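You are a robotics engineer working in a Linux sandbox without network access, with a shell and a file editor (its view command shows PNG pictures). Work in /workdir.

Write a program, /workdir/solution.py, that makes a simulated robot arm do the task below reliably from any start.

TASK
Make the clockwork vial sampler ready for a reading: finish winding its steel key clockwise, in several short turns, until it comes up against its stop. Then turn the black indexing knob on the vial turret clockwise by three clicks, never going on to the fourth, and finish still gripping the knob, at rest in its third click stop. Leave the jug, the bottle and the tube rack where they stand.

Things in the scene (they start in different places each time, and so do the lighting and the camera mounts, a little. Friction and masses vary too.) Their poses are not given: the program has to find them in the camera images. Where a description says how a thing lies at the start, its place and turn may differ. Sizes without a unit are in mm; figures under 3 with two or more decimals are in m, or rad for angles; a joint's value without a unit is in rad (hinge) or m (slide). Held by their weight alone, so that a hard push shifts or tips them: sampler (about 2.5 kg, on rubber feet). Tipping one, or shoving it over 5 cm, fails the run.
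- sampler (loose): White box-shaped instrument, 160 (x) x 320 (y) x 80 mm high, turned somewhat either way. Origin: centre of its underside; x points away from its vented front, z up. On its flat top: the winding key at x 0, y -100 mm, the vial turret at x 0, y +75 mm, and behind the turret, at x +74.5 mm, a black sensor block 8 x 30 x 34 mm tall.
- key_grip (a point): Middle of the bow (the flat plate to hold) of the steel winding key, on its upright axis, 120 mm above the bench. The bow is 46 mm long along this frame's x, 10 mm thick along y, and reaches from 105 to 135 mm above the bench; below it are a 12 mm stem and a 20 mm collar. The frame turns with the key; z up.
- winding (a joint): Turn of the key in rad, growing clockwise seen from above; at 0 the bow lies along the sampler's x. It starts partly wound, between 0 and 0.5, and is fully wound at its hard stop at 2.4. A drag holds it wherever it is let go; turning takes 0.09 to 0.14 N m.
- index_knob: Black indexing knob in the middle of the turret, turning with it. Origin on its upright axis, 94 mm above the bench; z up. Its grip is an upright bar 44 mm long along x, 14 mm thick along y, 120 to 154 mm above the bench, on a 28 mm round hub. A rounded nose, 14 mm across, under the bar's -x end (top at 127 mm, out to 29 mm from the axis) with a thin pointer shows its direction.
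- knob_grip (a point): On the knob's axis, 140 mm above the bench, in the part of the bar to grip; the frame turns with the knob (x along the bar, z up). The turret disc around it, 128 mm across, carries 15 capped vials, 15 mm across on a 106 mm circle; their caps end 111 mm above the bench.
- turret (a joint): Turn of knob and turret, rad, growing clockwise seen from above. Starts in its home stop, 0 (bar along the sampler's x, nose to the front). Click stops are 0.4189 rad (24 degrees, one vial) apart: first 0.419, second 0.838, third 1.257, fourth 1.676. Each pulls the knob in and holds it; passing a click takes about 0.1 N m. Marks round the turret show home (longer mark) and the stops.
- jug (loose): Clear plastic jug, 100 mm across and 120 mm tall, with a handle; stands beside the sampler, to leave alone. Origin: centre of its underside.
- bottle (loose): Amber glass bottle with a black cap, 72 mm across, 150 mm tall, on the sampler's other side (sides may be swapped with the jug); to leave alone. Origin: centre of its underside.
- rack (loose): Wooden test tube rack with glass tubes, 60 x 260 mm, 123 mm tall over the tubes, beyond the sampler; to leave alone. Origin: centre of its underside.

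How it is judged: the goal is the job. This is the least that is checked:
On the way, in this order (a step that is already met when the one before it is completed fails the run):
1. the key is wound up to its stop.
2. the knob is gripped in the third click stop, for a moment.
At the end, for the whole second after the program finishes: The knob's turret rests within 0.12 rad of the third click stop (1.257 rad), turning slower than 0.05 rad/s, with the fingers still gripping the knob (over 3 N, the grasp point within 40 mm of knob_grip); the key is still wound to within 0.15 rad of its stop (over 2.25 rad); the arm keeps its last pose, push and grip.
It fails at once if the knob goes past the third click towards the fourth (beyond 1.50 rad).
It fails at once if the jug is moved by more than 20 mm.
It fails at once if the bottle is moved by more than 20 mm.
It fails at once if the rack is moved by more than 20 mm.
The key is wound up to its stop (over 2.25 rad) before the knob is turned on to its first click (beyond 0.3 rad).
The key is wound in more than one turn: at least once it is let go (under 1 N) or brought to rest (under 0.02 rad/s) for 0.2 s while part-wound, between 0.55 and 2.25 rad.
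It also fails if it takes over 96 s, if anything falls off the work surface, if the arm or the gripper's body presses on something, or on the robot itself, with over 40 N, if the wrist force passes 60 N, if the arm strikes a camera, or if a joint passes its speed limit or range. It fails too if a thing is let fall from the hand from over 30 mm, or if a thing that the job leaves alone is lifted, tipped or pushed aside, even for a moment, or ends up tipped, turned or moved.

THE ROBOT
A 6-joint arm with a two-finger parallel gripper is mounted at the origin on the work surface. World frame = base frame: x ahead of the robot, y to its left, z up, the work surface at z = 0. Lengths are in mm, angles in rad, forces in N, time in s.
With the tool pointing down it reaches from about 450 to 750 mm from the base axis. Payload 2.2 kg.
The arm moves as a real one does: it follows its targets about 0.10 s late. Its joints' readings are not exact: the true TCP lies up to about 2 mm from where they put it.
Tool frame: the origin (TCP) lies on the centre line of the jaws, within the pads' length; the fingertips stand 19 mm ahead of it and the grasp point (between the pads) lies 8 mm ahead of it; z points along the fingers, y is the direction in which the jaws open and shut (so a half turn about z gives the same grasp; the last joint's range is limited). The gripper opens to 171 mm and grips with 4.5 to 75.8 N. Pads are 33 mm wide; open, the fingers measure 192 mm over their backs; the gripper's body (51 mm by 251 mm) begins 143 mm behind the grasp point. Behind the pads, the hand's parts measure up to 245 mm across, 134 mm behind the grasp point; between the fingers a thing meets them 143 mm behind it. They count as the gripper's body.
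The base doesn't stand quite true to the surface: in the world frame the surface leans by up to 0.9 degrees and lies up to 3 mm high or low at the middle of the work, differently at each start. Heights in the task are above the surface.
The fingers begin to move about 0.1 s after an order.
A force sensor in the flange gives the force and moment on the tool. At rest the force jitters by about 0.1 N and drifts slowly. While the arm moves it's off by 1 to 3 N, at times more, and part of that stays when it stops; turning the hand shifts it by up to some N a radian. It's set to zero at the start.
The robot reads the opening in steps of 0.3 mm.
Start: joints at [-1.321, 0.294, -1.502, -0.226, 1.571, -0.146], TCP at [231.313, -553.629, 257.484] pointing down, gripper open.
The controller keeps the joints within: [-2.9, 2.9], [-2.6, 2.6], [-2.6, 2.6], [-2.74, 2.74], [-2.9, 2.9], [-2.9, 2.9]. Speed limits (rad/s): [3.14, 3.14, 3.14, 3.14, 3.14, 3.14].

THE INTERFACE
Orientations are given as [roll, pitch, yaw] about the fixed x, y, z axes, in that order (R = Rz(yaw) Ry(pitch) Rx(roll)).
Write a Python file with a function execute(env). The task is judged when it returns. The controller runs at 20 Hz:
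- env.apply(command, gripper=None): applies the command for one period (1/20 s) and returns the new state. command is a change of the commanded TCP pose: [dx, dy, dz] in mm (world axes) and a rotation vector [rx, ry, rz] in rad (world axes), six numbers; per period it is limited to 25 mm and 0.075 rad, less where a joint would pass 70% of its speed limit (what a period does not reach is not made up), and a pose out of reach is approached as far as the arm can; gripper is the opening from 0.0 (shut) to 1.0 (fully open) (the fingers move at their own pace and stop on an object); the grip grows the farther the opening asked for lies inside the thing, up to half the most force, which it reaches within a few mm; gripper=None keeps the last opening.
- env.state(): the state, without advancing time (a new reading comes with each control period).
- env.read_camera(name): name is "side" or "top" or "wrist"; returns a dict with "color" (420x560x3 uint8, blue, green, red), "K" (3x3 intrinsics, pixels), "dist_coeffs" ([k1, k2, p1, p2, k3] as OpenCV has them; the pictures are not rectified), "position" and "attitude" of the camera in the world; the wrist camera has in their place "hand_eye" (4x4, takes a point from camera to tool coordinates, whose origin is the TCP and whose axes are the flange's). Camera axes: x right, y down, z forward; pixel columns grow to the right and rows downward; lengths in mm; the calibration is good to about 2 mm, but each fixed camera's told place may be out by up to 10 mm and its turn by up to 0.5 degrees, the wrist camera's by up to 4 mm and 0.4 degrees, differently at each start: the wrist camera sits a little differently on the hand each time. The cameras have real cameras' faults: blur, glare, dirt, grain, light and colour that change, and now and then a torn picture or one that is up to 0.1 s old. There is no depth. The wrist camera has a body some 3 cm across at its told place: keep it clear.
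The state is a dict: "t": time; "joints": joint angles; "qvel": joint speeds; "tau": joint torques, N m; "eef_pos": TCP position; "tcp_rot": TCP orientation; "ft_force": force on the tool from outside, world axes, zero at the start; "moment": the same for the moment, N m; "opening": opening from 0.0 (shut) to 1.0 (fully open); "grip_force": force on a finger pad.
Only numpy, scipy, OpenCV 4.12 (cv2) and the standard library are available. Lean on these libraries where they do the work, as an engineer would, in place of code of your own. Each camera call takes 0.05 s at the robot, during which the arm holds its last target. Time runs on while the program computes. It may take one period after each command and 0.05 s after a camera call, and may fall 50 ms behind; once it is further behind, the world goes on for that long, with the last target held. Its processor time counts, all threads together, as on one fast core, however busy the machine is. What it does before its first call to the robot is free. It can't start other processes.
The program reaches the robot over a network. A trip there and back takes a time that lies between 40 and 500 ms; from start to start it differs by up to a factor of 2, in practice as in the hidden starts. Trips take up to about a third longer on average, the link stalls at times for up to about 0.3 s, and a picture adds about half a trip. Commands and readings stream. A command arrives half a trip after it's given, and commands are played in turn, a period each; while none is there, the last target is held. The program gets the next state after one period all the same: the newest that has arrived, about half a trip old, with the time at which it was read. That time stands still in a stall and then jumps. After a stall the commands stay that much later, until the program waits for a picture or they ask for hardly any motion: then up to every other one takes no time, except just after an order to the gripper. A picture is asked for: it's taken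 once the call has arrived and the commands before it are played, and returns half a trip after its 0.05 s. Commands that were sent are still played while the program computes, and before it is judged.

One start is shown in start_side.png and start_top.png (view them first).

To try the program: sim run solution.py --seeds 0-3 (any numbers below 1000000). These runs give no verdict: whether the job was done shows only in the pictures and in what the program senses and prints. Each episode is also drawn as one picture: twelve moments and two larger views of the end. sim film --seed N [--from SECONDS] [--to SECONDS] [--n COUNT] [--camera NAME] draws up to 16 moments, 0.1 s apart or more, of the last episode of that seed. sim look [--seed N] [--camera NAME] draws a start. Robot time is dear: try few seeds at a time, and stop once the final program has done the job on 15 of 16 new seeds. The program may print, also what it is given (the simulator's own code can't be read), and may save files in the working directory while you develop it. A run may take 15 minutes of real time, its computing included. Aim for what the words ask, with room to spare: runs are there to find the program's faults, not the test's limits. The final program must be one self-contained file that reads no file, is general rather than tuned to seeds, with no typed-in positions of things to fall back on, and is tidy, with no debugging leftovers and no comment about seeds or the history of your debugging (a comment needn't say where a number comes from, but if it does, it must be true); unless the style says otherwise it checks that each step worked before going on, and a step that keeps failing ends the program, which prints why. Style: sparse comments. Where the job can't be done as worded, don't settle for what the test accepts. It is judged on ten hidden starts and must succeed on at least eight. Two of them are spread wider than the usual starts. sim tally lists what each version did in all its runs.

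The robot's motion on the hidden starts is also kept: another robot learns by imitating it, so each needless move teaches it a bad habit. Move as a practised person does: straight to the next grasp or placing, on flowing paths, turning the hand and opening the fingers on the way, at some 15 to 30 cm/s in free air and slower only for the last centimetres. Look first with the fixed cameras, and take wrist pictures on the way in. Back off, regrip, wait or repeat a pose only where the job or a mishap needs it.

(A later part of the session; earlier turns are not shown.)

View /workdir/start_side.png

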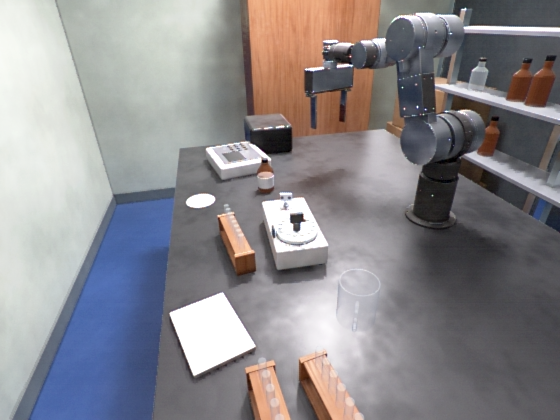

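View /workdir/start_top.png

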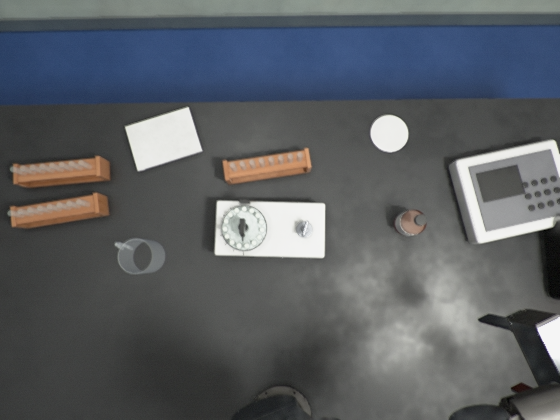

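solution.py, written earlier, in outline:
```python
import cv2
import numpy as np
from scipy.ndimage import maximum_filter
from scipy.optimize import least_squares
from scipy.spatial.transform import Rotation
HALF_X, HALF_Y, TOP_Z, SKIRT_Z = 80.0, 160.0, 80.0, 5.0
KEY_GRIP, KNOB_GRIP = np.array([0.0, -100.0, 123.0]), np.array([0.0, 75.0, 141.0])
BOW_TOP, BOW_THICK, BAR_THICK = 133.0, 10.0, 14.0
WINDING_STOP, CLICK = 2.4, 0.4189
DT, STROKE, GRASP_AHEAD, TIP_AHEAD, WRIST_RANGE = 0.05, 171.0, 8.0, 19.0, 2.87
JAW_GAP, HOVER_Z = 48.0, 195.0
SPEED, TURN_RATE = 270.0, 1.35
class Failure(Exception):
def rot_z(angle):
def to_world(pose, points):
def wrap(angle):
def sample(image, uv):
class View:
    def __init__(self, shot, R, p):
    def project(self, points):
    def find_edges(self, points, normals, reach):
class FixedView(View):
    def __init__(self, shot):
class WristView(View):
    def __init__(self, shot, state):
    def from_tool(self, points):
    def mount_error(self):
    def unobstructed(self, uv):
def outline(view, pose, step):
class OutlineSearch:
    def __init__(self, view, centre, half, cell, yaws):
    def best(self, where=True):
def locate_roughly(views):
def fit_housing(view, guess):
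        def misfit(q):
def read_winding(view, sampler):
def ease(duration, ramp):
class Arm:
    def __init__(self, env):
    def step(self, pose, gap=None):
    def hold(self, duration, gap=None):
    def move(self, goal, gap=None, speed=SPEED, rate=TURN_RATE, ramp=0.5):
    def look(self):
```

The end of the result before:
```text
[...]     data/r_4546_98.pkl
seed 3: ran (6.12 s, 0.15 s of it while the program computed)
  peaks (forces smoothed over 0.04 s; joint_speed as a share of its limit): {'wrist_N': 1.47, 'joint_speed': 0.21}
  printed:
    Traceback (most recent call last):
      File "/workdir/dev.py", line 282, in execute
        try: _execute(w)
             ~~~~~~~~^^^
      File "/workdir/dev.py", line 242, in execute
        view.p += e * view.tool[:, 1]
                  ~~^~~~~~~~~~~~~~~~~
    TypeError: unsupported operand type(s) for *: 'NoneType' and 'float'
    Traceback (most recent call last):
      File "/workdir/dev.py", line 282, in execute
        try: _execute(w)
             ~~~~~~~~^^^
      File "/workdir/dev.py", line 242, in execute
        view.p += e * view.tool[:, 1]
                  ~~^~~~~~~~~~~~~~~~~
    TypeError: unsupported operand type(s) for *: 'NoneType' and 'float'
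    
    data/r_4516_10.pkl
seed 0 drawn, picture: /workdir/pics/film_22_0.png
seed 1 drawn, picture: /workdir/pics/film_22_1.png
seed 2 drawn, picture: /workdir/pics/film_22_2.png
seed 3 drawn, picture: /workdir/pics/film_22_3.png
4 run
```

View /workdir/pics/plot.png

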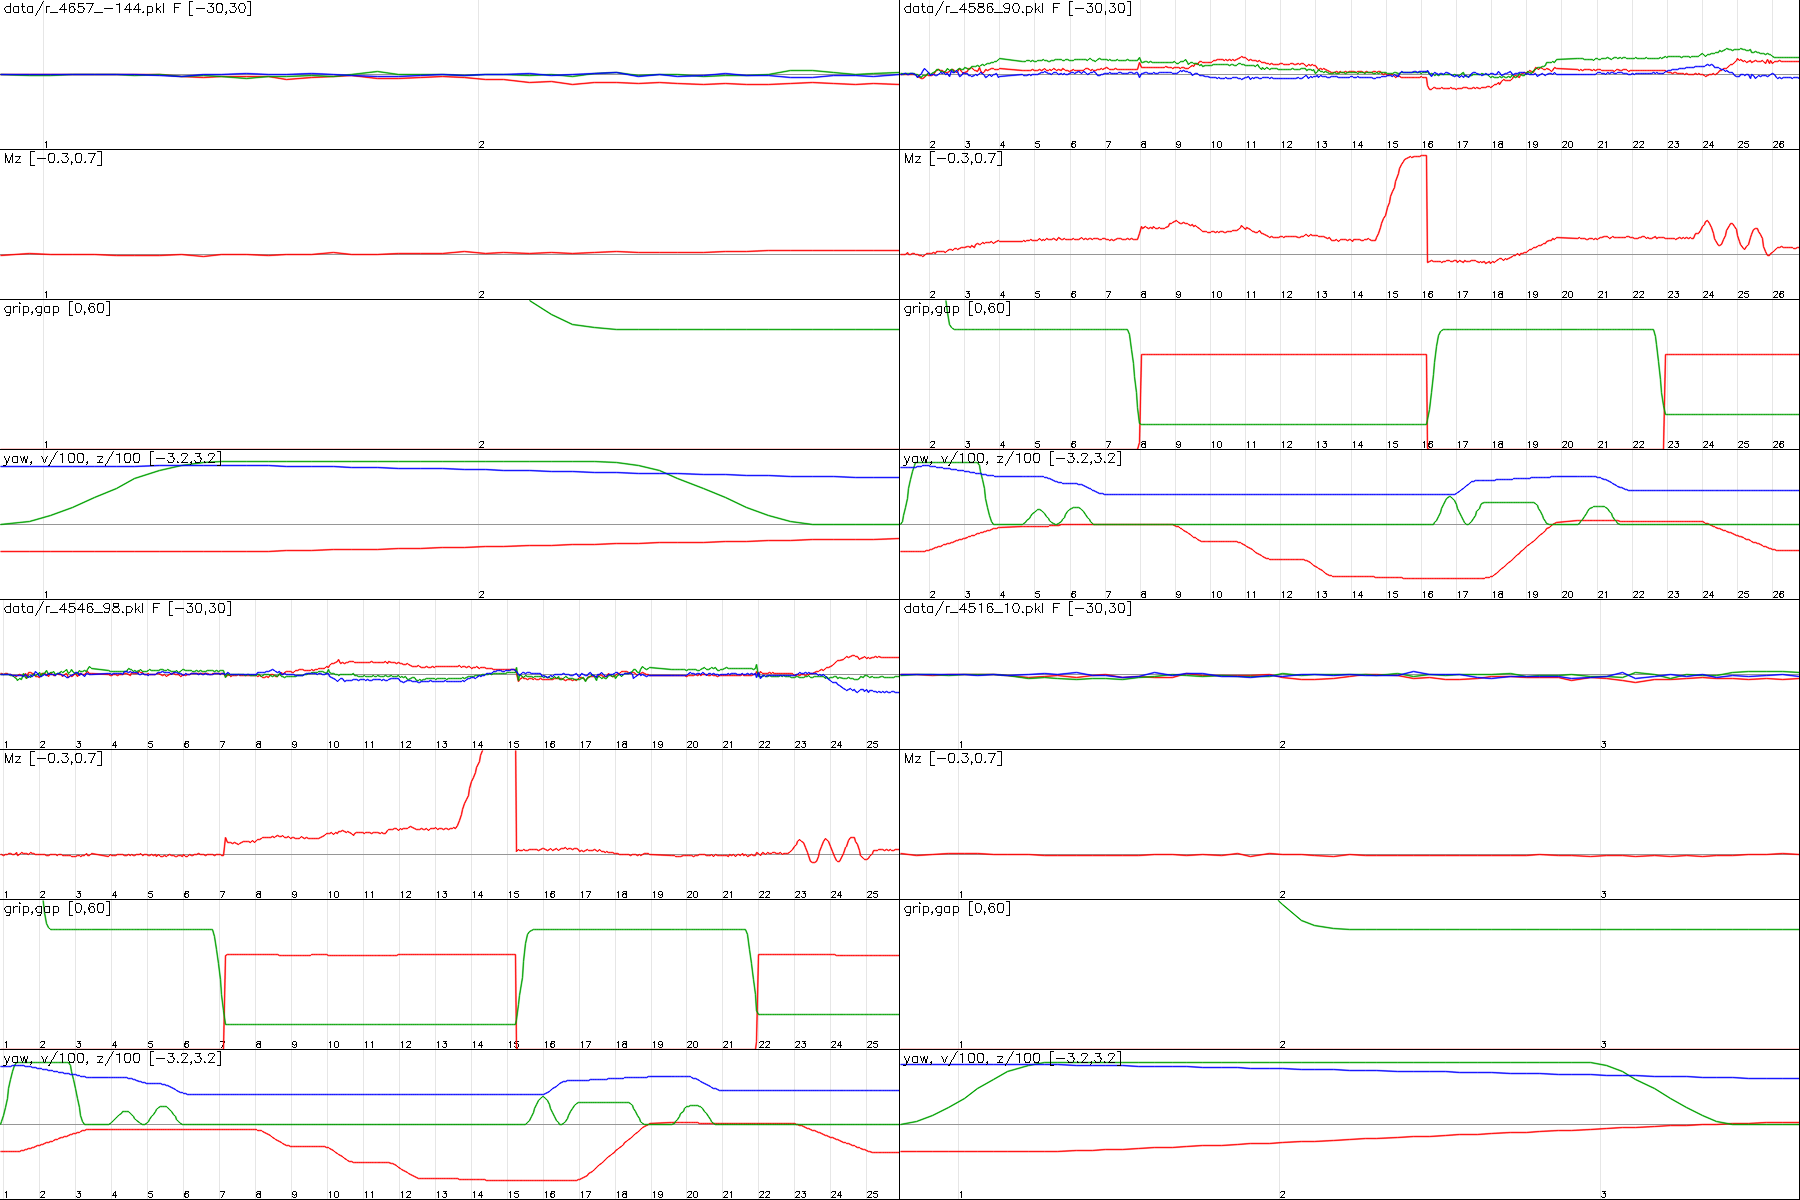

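```bash
cd /workdir; cat > t5.py <<'E'
import pickle,glob
from solution import *
np.set_printoptions(precision=3,suppress=True,linewidth=200)
r=[]
for f in sorted(glob.glob('data/r_*')):
    d=pickle.load(open(f,'rb'))
    n,c,s=d['shots'][2]; v=WristView(c,s)
    im=cv2.resize(c['color'][190:290,215:355],None,fx=6,fy=6,interpolation=cv2.INTER_CUBIC)
    for side in (1,-1):
        tip = v.from_tool([[x, side * v.half_gap, TIP_AHEAD] for x in np.linspace(-10, 6, 9)])
        uv, n, strength = v.find_edges(tip, np.tile(side * v.tool[:, 1], (len(tip), 1)), 8)
        print(f,side*np.sum((uv - v.project(tip)) * n, axis=1),strength.round())
        for u in uv: cv2.circle(im,tuple(np.rint((u-[215,190]+.5)*6-.5).astype(int)),2,(0,255,0),-1)
    r.append(im)
cv2.imwrite('pics/w.png',np.vstack([np.hstack(r[:2]),np.hstack(r[2:4])]))
d=pickle.load(open('data/r_4586_90.pkl','rb'))
for c,g,s in d['log'][::2]:
    if 7.2<s['t']<9.5 or 12.8<s['t']<16.5 or s['t']>22.5: print(round(s['t'],2),round(c[5]+d['s0']['tcp_rot'][2],3),s['tcp_rot'],s['eef_pos'],s['ft_force'],s['moment'],round(s['opening']*171,1),round(s['grip_force'],1))
E
python3 t5.py
```

View /workdir/pics/w.png

View /workdir/pics/film_22_1.png

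```text
data/r_4516_10.pkl [1.5  1.5  1.75 1.75 8.   8.   6.75 5.75 5.  ] [ 5.  6.  8.  9.  0.  0. 22. 21. 20.]
data/r_4516_10.pkl [ 0.25  0.25  0.25  0.25 -0.    0.25  0.25  0.25  0.25] [63. 64. 66. 65. 64. 64. 63. 60. 61.]
data/r_4546_98.pkl [2.25 2.25 2.25 2.25 2.   2.   2.   2.   2.25] [21. 22. 25. 23. 21. 20. 20. 17. 16.]
data/r_4546_98.pkl [1.25 1.25 1.5  1.25 1.5  1.25 1.25 1.5  1.25] [33. 33. 31. 32. 30. 30. 28. 28. 28.]
data/r_4586_90.pkl [-1.25 -1.25 -1.25 -1.25 -1.25 -1.25 -1.25 -1.25 -1.25] [35. 36. 36. 37. 37. 37. 37. 39. 41.]
data/r_4586_90.pkl [-2.   -2.25 -2.   -2.25 -2.   -2.   -2.25 -2.   -2.25] [54. 53. 53. 54. 51. 52. 51. 49. 52.]
data/r_4657_-144.pkl [3.   3.   3.   8.   8.   8.   6.75 5.75 4.75] [10.  9.  9.  0.  0.  0. 31. 32. 34.]
data/r_4657_-144.pkl [0.5 0.5 0.5 0.5 0.5 0.5 0.5 0.5 0.5] [42. 42. 43. 41. 41. 41. 37. 37. 36.]
7.23 -0.002 [ 3.141 -0.001 -0.002] [601.15  -95.868 130.686] [2.182 5.612 0.396] [ 0.065 -0.007  0.094] 48.0 0.0
7.34 -0.002 [ 3.141 -0.001 -0.002] [601.121 -95.81  130.636] [2.139 5.986 0.574] [ 0.068 -0.011  0.104] 48.0 0.0
7.44 -0.002 [ 3.141 -0.    -0.002] [601.058 -95.822 130.584] [1.852 5.632 0.661] [ 0.073 -0.004  0.109] 48.0 0.0
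7.54 -0.002 [ 3.141 -0.    -0.002] [601.034 -95.823 130.561] [1.985 5.643 0.503] [ 0.066 -0.013  0.101] 48.0 0.0
7.63 -0.002 [ 3.141 -0.    -0.002] [601.017 -95.789 130.545] [2.074 5.933 0.524] [ 0.065 -0.017  0.105] 48.0 0.0
7.74 -0.002 [ 3.142 -0.    -0.002] [601.02  -95.776 130.557] [2.16  5.687 0.696] [ 0.063 -0.002  0.104] 40.1 0.0
7.83 -0.002 [ 3.141 -0.    -0.002] [601.03  -95.793 130.578] [2.046 5.658 0.537] [ 0.076 -0.012  0.097] 29.1 0.0
7.93 -0.002 [ 3.141 -0.    -0.002] [601.001 -95.793 130.526] [2.149 5.819 0.704] [ 0.071 -0.008  0.097] 16.5 0.0
8.04 -0.002 [ 3.141 -0.    -0.002] [600.929 -96.27  130.509] [2.791 4.753 0.327] [-0.088 -0.223  0.189] 10.0 37.9
8.14 -0.002 [ 3.14  -0.    -0.002] [600.969 -96.248 130.54 ] [2.742 5.115 0.896] [-0.101 -0.138  0.189] 10.0 37.9
8.24 -0.002 [ 3.14  -0.    -0.002] [600.959 -96.281 130.543] [2.697 4.902 0.575] [-0.184 -0.19   0.171] 10.0 37.9
8.33 -0.002 [ 3.14  -0.    -0.002] [600.95  -96.236 130.501] [2.974 4.744 0.437] [-0.245 -0.221  0.173] 10.0 37.9
8.43 -0.003 [ 3.14  -0.    -0.002] [600.987 -96.262 130.575] [2.736 4.636 0.447] [-0.218 -0.209  0.174] 10.0 37.9
8.53 -0.029 [ 3.14  -0.    -0.002] [600.967 -96.295 130.539] [2.865 4.75  0.749] [-0.213 -0.221  0.18 ] 10.0 37.9
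8.64 -0.103 [ 3.14  -0.    -0.002] [600.972 -96.257 130.551] [2.836 4.794 0.769] [-0.209 -0.243  0.172] 10.0 37.9
8.72 -0.201 [ 3.14  -0.    -0.002] [600.962 -96.257 130.547] [3.027 4.933 0.707] [-0.209 -0.256  0.177] 10.0 37.9
8.83 -0.301 [ 3.14  -0.    -0.002] [600.973 -96.252 130.549] [2.844 4.828 0.949] [-0.214 -0.26   0.206] 10.0 37.9
8.93 -0.4 [ 3.14  -0.    -0.013] [600.959 -96.243 130.535] [2.495 4.861 0.559] [-0.205 -0.247  0.212] 10.0 37.9
9.03 -0.5 [ 3.14  -0.    -0.065] [600.965 -96.143 130.542] [2.892 4.62  0.437] [-0.11  -0.169  0.226] 10.0 37.9
9.14 -0.6 [ 3.141 -0.    -0.159] [601.    -95.972 130.54 ] [2.404 5.213 1.698] [-0.02  -0.067  0.206] 10.0 37.9
9.24 -0.691 [ 3.141 -0.    -0.256] [601.031 -95.775 130.51 ] [2.771 5.436 1.517] [ 0.076 -0.033  0.216] 10.0 37.9
9.34 -0.741 [-3.141 -0.    -0.355] [601.074 -95.613 130.518] [2.284 4.692 1.334] [ 0.125 -0.099  0.205] 10.0 37.9
9.43 -0.749 [-3.141 -0.    -0.446] [601.134 -95.441 130.521] [3.249 4.686 0.894] [ 0.126 -0.259  0.196] 10.0 37.9
12.84 -2.093 [-3.141  0.001 -1.651] [601.37  -94.935 130.528] [ 3.792  2.046 -0.716] [ 0.125 -1.072  0.131] 10.0 37.9
12.93 -2.184 [-3.141  0.001 -1.74 ] [601.369 -95.033 130.544] [ 3.641  1.859 -0.652] [ 0.109 -1.09   0.123] 10.0 37.9
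13.03 -2.234 [-3.141  0.    -1.839] [601.343 -95.18  130.568] [ 2.423  1.214 -0.332] [ 0.028 -1.066  0.127] 10.0 37.9
13.13 -2.242 [-3.141  0.    -1.939] [601.328 -95.269 130.554] [ 2.353  1.302 -0.225] [-0.009 -1.046  0.12 ] 10.0 37.9
13.22 -2.242 [-3.141  0.    -2.03 ] [601.272 -95.357 130.51 ] [ 2.385  0.741 -0.911] [-0.04  -1.053  0.122] 10.0 37.9
13.33 -2.242 [-3.141 -0.    -2.135] [601.248 -95.529 130.559] [ 1.804  0.724 -1.108] [-0.111 -1.002  0.106] 10.0 37.9
13.43 -2.242 [-3.141 -0.    -2.206] [601.236 -95.643 130.575] [ 0.77   0.581 -0.874] [-0.11  -0.997  0.091] 10.0 37.9
13.53 -2.242 [-3.141 -0.    -2.235] [601.201 -95.652 130.52 ] [ 0.938  0.705 -0.793] [-0.131 -1.003  0.095] 10.0 37.9
13.64 -2.242 [-3.141 -0.    -2.241] [601.219 -95.67  130.56 ] [ 0.975  0.602 -1.135] [-0.129 -1.007  0.089] 10.0 37.9
13.73 -2.242 [-3.141 -0.    -2.241] [601.224 -95.679 130.57 ] [ 0.935  0.665 -1.008] [-0.128 -1.006  0.1  ] 10.0 37.9
13.83 -2.242 [-3.141 -0.    -2.241] [601.228 -95.673 130.56 ] [ 1.09   0.502 -1.075] [-0.131 -1.006  0.097] 10.0 37.9
13.94 -2.242 [-3.141 -0.    -2.241] [601.242 -95.663 130.574] [ 1.034  0.633 -1.207] [-0.121 -1.009  0.097] 10.0 37.9
14.04 -2.245 [-3.141 -0.    -2.241] [601.224 -95.67  130.553] [ 1.046  0.658 -0.969] [-0.123 -1.003  0.088] 10.0 37.9
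14.14 -2.251 [-3.141 -0.    -2.241] [601.227 -95.693 130.566] [ 0.747  0.632 -1.071] [-0.129 -0.995  0.096] 10.0 37.9
14.23 -2.257 [-3.141 -0.    -2.241] [601.221 -95.665 130.544] [ 1.067  0.673 -1.129] [-0.125 -1.006  0.102] 10.0 37.9
14.34 -2.262 [-3.141 -0.    -2.241] [601.223 -95.679 130.556] [ 0.889  0.82  -1.057] [-0.121 -1.004  0.093] 10.0 37.9
14.43 -2.268 [-3.141 -0.    -2.242] [601.224 -95.678 130.549] [ 1.177  0.625 -1.285] [-0.126 -1.009  0.101] 10.0 37.9
14.53 -2.274 [-3.141 -0.    -2.247] [601.227 -95.668 130.558] [ 0.878  0.671 -1.311] [-0.133 -1.034  0.098] 10.0 37.9
14.63 -2.279 [-3.141 -0.    -2.253] [601.222 -95.685 130.554] [ 1.239  0.506 -1.416] [-0.15  -1.053  0.095] 10.0 37.9
14.73 -2.285 [-3.141 -0.    -2.258] [601.233 -95.721 130.581] [ 0.957  0.798 -1.246] [-0.16  -1.069  0.111] 10.0 37.9
14.84 -2.291 [-3.141 -0.    -2.264] [601.246 -95.699 130.567] [ 1.179  0.646 -1.181] [-0.172 -1.106  0.179] 10.0 37.9
14.93 -2.297 [-3.141 -0.    -2.269] [601.209 -95.735 130.58 ] [ 0.096  0.896 -0.697] [-0.131 -0.909  0.243] 10.0 37.9
15.04 -2.302 [-3.141 -0.    -2.275] [601.17  -95.771 130.558] [-0.275  0.564 -0.218] [-0.114 -0.78   0.316] 10.0 37.9
15.13 -2.302 [-3.141 -0.    -2.279] [601.193 -95.755 130.588] [ 0.054  0.24  -0.597] [-0.157 -0.916  0.387] 10.0 37.9
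15.24 -2.302 [-3.141 -0.001 -2.285] [601.149 -95.772 130.567] [-0.833  0.665 -0.117] [-0.087 -0.641  0.451] 10.0 37.9
15.34 -2.302 [-3.141 -0.001 -2.291] [601.151 -95.749 130.561] [-0.432  0.359 -0.637] [-0.121 -0.781  0.541] 10.0 37.9
15.44 -2.302 [-3.141 -0.001 -2.297] [601.07  -95.828 130.552] [-1.298  0.656  1.028] [-0.027 -0.556  0.603] 10.0 37.9
15.53 -2.302 [-3.141 -0.    -2.3  ] [601.073 -95.812 130.533] [-1.261  0.76   0.726] [-0.025 -0.611  0.636] 10.0 37.9
15.63 -2.302 [-3.141 -0.    -2.301] [601.089 -95.851 130.588] [-1.329  0.644  0.75 ] [-0.027 -0.614  0.65 ] 10.0 37.9
15.73 -2.302 [-3.141 -0.    -2.301] [601.075 -95.784 130.521] [-1.249  0.887  0.986] [-0.037 -0.611  0.648] 10.0 37.9
15.84 -2.302 [-3.141  0.    -2.302] [601.091 -95.818 130.535] [-1.232  0.641  1.102] [-0.037 -0.67   0.657] 10.0 37.9
15.93 -2.302 [-3.141  0.    -2.302] [601.075 -95.853 130.544] [-1.275  0.767  1.172] [-0.041 -0.698  0.659] 10.0 37.9
16.03 -2.302 [-3.141  0.    -2.302] [601.073 -95.814 130.547] [-1.389  0.649  1.074] [-0.058 -0.719  0.664] 10.0 37.9
16.13 -2.302 [-3.141  0.    -2.302] [601.058 -95.835 130.525] [-1.115  0.784  1.217] [-0.062 -0.754  0.662] 10.0 37.9
16.23 -2.302 [ 3.139 -0.001 -2.307] [599.96  -96.121 129.596] [-6.113  0.156  0.333] [ 0.068  0.05  -0.048] 16.0 0.0
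16.34 -2.302 [ 3.138 -0.002 -2.307] [599.33  -95.977 128.955] [-5.314  0.008  0.487] [ 0.052  0.011 -0.047] 29.9 0.0
16.43 -2.302 [ 3.138 -0.002 -2.308] [599.216 -96.079 128.834] [-5.501 -0.186  0.344] [ 0.042  0.042 -0.049] 41.5 0.0
22.61 0.147 [-3.142 -0.     0.147] [571.006  74.958 146.33 ] [1.715 6.608 0.633] [ 0.072 -0.017  0.111] 48.0 0.0
22.69 0.147 [-3.142 -0.     0.147] [571.034  74.983 146.368] [1.731 6.477 0.611] [ 0.072 -0.012  0.108] 42.0 0.0
22.81 0.147 [ 3.142 -0.     0.148] [570.983  74.999 146.322] [1.778 6.69  0.536] [ 0.069 -0.007  0.109] 28.1 0.0
22.89 0.147 [ 3.142 -0.     0.147] [571.03   74.952 146.357] [1.805 6.849 0.499] [ 0.079 -0.012  0.113] 17.6 0.0
22.99 0.147 [-3.141 -0.     0.147] [571.004  75.084 146.32 ] [1.133 7.035 1.39 ] [0.196 0.168 0.105] 13.9 37.9
23.09 0.147 [-3.141 -0.     0.147] [571.02   75.114 146.331] [0.83  7.064 1.529] [0.195 0.193 0.105] 13.9 37.9
23.21 0.147 [-3.141 -0.     0.147] [571.013  75.111 146.323] [0.721 7.167 1.922] [0.2   0.266 0.105] 13.9 37.9
23.3 0.147 [-3.141 -0.     0.147] [571.023  75.114 146.328] [0.6   7.191 2.012] [0.196 0.301 0.103] 13.9 37.9
23.4 0.147 [-3.141 -0.     0.147] [571.006  75.116 146.304] [0.578 6.986 2.238] [0.199 0.346 0.108] 13.9 37.9
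23.5 0.131 [-3.141 -0.     0.147] [571.024  75.085 146.318] [0.044 7.281 2.6  ] [0.237 0.401 0.108] 13.9 37.9
23.61 0.087 [-3.141 -0.     0.147] [571.004  75.091 146.3  ] [0.146 7.252 2.655] [0.241 0.432 0.109] 13.9 37.9
23.7 0.028 [-3.141 -0.     0.147] [571.057  75.088 146.331] [0.003 7.37  2.75 ] [0.241 0.46  0.104] 13.9 37.9
23.81 -0.032 [-3.141 -0.     0.147] [571.036  75.109 146.341] [0.211 7.186 3.192] [0.245 0.441 0.138] 13.9 37.9
23.89 -0.092 [-3.141 -0.     0.141] [571.025  75.121 146.304] [0.245 7.264 3.156] [0.257 0.472 0.141] 13.9 37.9
24.0 -0.152 [-3.141 -0.     0.11 ] [571.025  75.218 146.323] [0.109 8.291 3.337] [0.325 0.548 0.185] 13.9 37.9
24.1 -0.212 [-3.141 -0.     0.059] [570.977  75.396 146.281] [-0.756  7.358  3.482] [0.43  0.605 0.219] 13.9 37.9
24.21 -0.272 [-3.14  -0.    -0.005] [570.97   75.588 146.286] [-0.179  8.19   3.768] [0.572 0.619 0.209] 13.9 37.9
24.31 -0.331 [-3.14  -0.    -0.065] [570.983  75.786 146.298] [0.352 8.292 3.534] [0.637 0.58  0.14 ] 13.9 37.9
24.38 -0.391 [-3.139 -0.    -0.11 ] [571.001  75.915 146.316] [0.193 9.032 2.754] [0.703 0.508 0.094] 13.9 37.9
24.49 -0.451 [-3.139  0.    -0.175] [571.011  76.128 146.32 ] [1.684 9.475 2.342] [0.79  0.332 0.061] 13.9 37.9
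24.61 -0.511 [-3.138  0.    -0.244] [571.035  76.358 146.316] [2.231 9.56  1.889] [0.873 0.05  0.096] 13.9 38.0
24.7 -0.571 [-3.138  0.001 -0.299] [571.092  76.504 146.341] [ 2.536 10.366  1.472] [ 0.938 -0.127  0.157] 13.9 38.0
24.81 -0.631 [-3.137  0.001 -0.363] [571.128  76.738 146.332] [3.839 9.973 0.918] [ 1.011 -0.369  0.209] 13.9 38.0
24.91 -0.691 [-3.137  0.001 -0.423] [571.176  76.905 146.319] [ 4.702  9.883 -0.223] [ 1.086 -0.678  0.186] 13.9 38.1
25.01 -0.75 [-3.137  0.002 -0.483] [571.243  77.091 146.324] [ 6.345  9.893 -0.821] [ 1.169 -1.029  0.128] 13.9 38.1
25.09 -0.81 [-3.136  0.002 -0.533] [571.276  77.164 146.325] [ 6.207 10.295 -0.07 ] [ 1.177 -0.958  0.066] 13.9 38.1
25.2 -0.87 [-3.136  0.002 -0.598] [571.256  77.185 146.336] [ 5.646 10.139 -0.288] [ 1.178 -0.999  0.034] 13.9 38.1
25.3 -0.93 [-3.137  0.003 -0.658] [571.242  77.177 146.344] [5.169 9.832 0.109] [ 1.12  -0.816  0.069] 13.9 38.1
25.41 -0.99 [-3.137  0.003 -0.722] [571.262  77.175 146.384] [ 4.933  8.998 -0.184] [ 1.075 -0.841  0.131] 13.9 38.1
25.5 -1.049 [-3.137  0.003 -0.777] [571.307  77.267 146.379] [ 5.766  9.105 -1.525] [ 1.193 -1.078  0.172] 13.9 38.1
25.6 -1.093 [-3.137  0.003 -0.837] [571.27   77.187 146.374] [ 5.08   8.857 -0.209] [ 1.137 -0.849  0.152] 13.9 38.1
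25.7 -1.109 [-3.138  0.003 -0.897] [571.256  77.146 146.344] [ 5.611  8.522 -0.479] [ 1.088 -0.793  0.103] 13.9 38.1
25.8 -1.109 [-3.138  0.004 -0.957] [571.234  77.121 146.319] [ 4.562  7.998 -0.457] [ 1.104 -0.82   0.016] 13.9 38.1
25.9 -1.109 [-3.138  0.004 -1.017] [571.243  77.059 146.342] [ 4.489  7.982 -0.527] [ 1.032 -0.752 -0.01 ] 13.9 38.1
26.0 -1.109 [-3.138  0.004 -1.069] [571.264  77.004 146.351] [4.498 7.098 0.206] [ 0.975 -0.775  0.015] 13.9 38.1
26.11 -1.109 [-3.138  0.004 -1.1  ] [571.316  77.034 146.371] [ 5.277  6.87  -1.091] [ 0.999 -0.979  0.039] 13.9 38.1
26.21 -1.109 [-3.138  0.004 -1.107] [571.295  77.072 146.338] [ 5.485  7.041 -1.352] [ 1.095 -1.068  0.046] 13.9 38.0
26.3 -1.109 [-3.138  0.004 -1.108] [571.304  77.068 146.349] [ 5.242  6.92  -1.269] [ 1.102 -1.065  0.043] 13.9 38.0
26.41 -1.109 [-3.138  0.004 -1.108] [571.333  77.042 146.378] [ 5.272  6.913 -1.373] [ 1.104 -1.069  0.045] 13.9 38.0
26.51 -1.109 [-3.138  0.004 -1.108] [571.342  77.094 146.38 ] [ 5.148  7.031 -1.31 ] [ 1.103 -1.067  0.047] 13.9 38.0
26.6 -1.109 [-3.138  0.004 -1.108] [571.295  77.06  146.345] [ 5.323  6.936 -1.325] [ 1.101 -1.076  0.04 ] 13.9 38.0
26.7 -1.109 [-3.138  0.004 -1.108] [571.338  77.065 146.386] [ 5.321  6.919 -1.382] [ 1.1   -1.078  0.045] 13.9 38.0
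```

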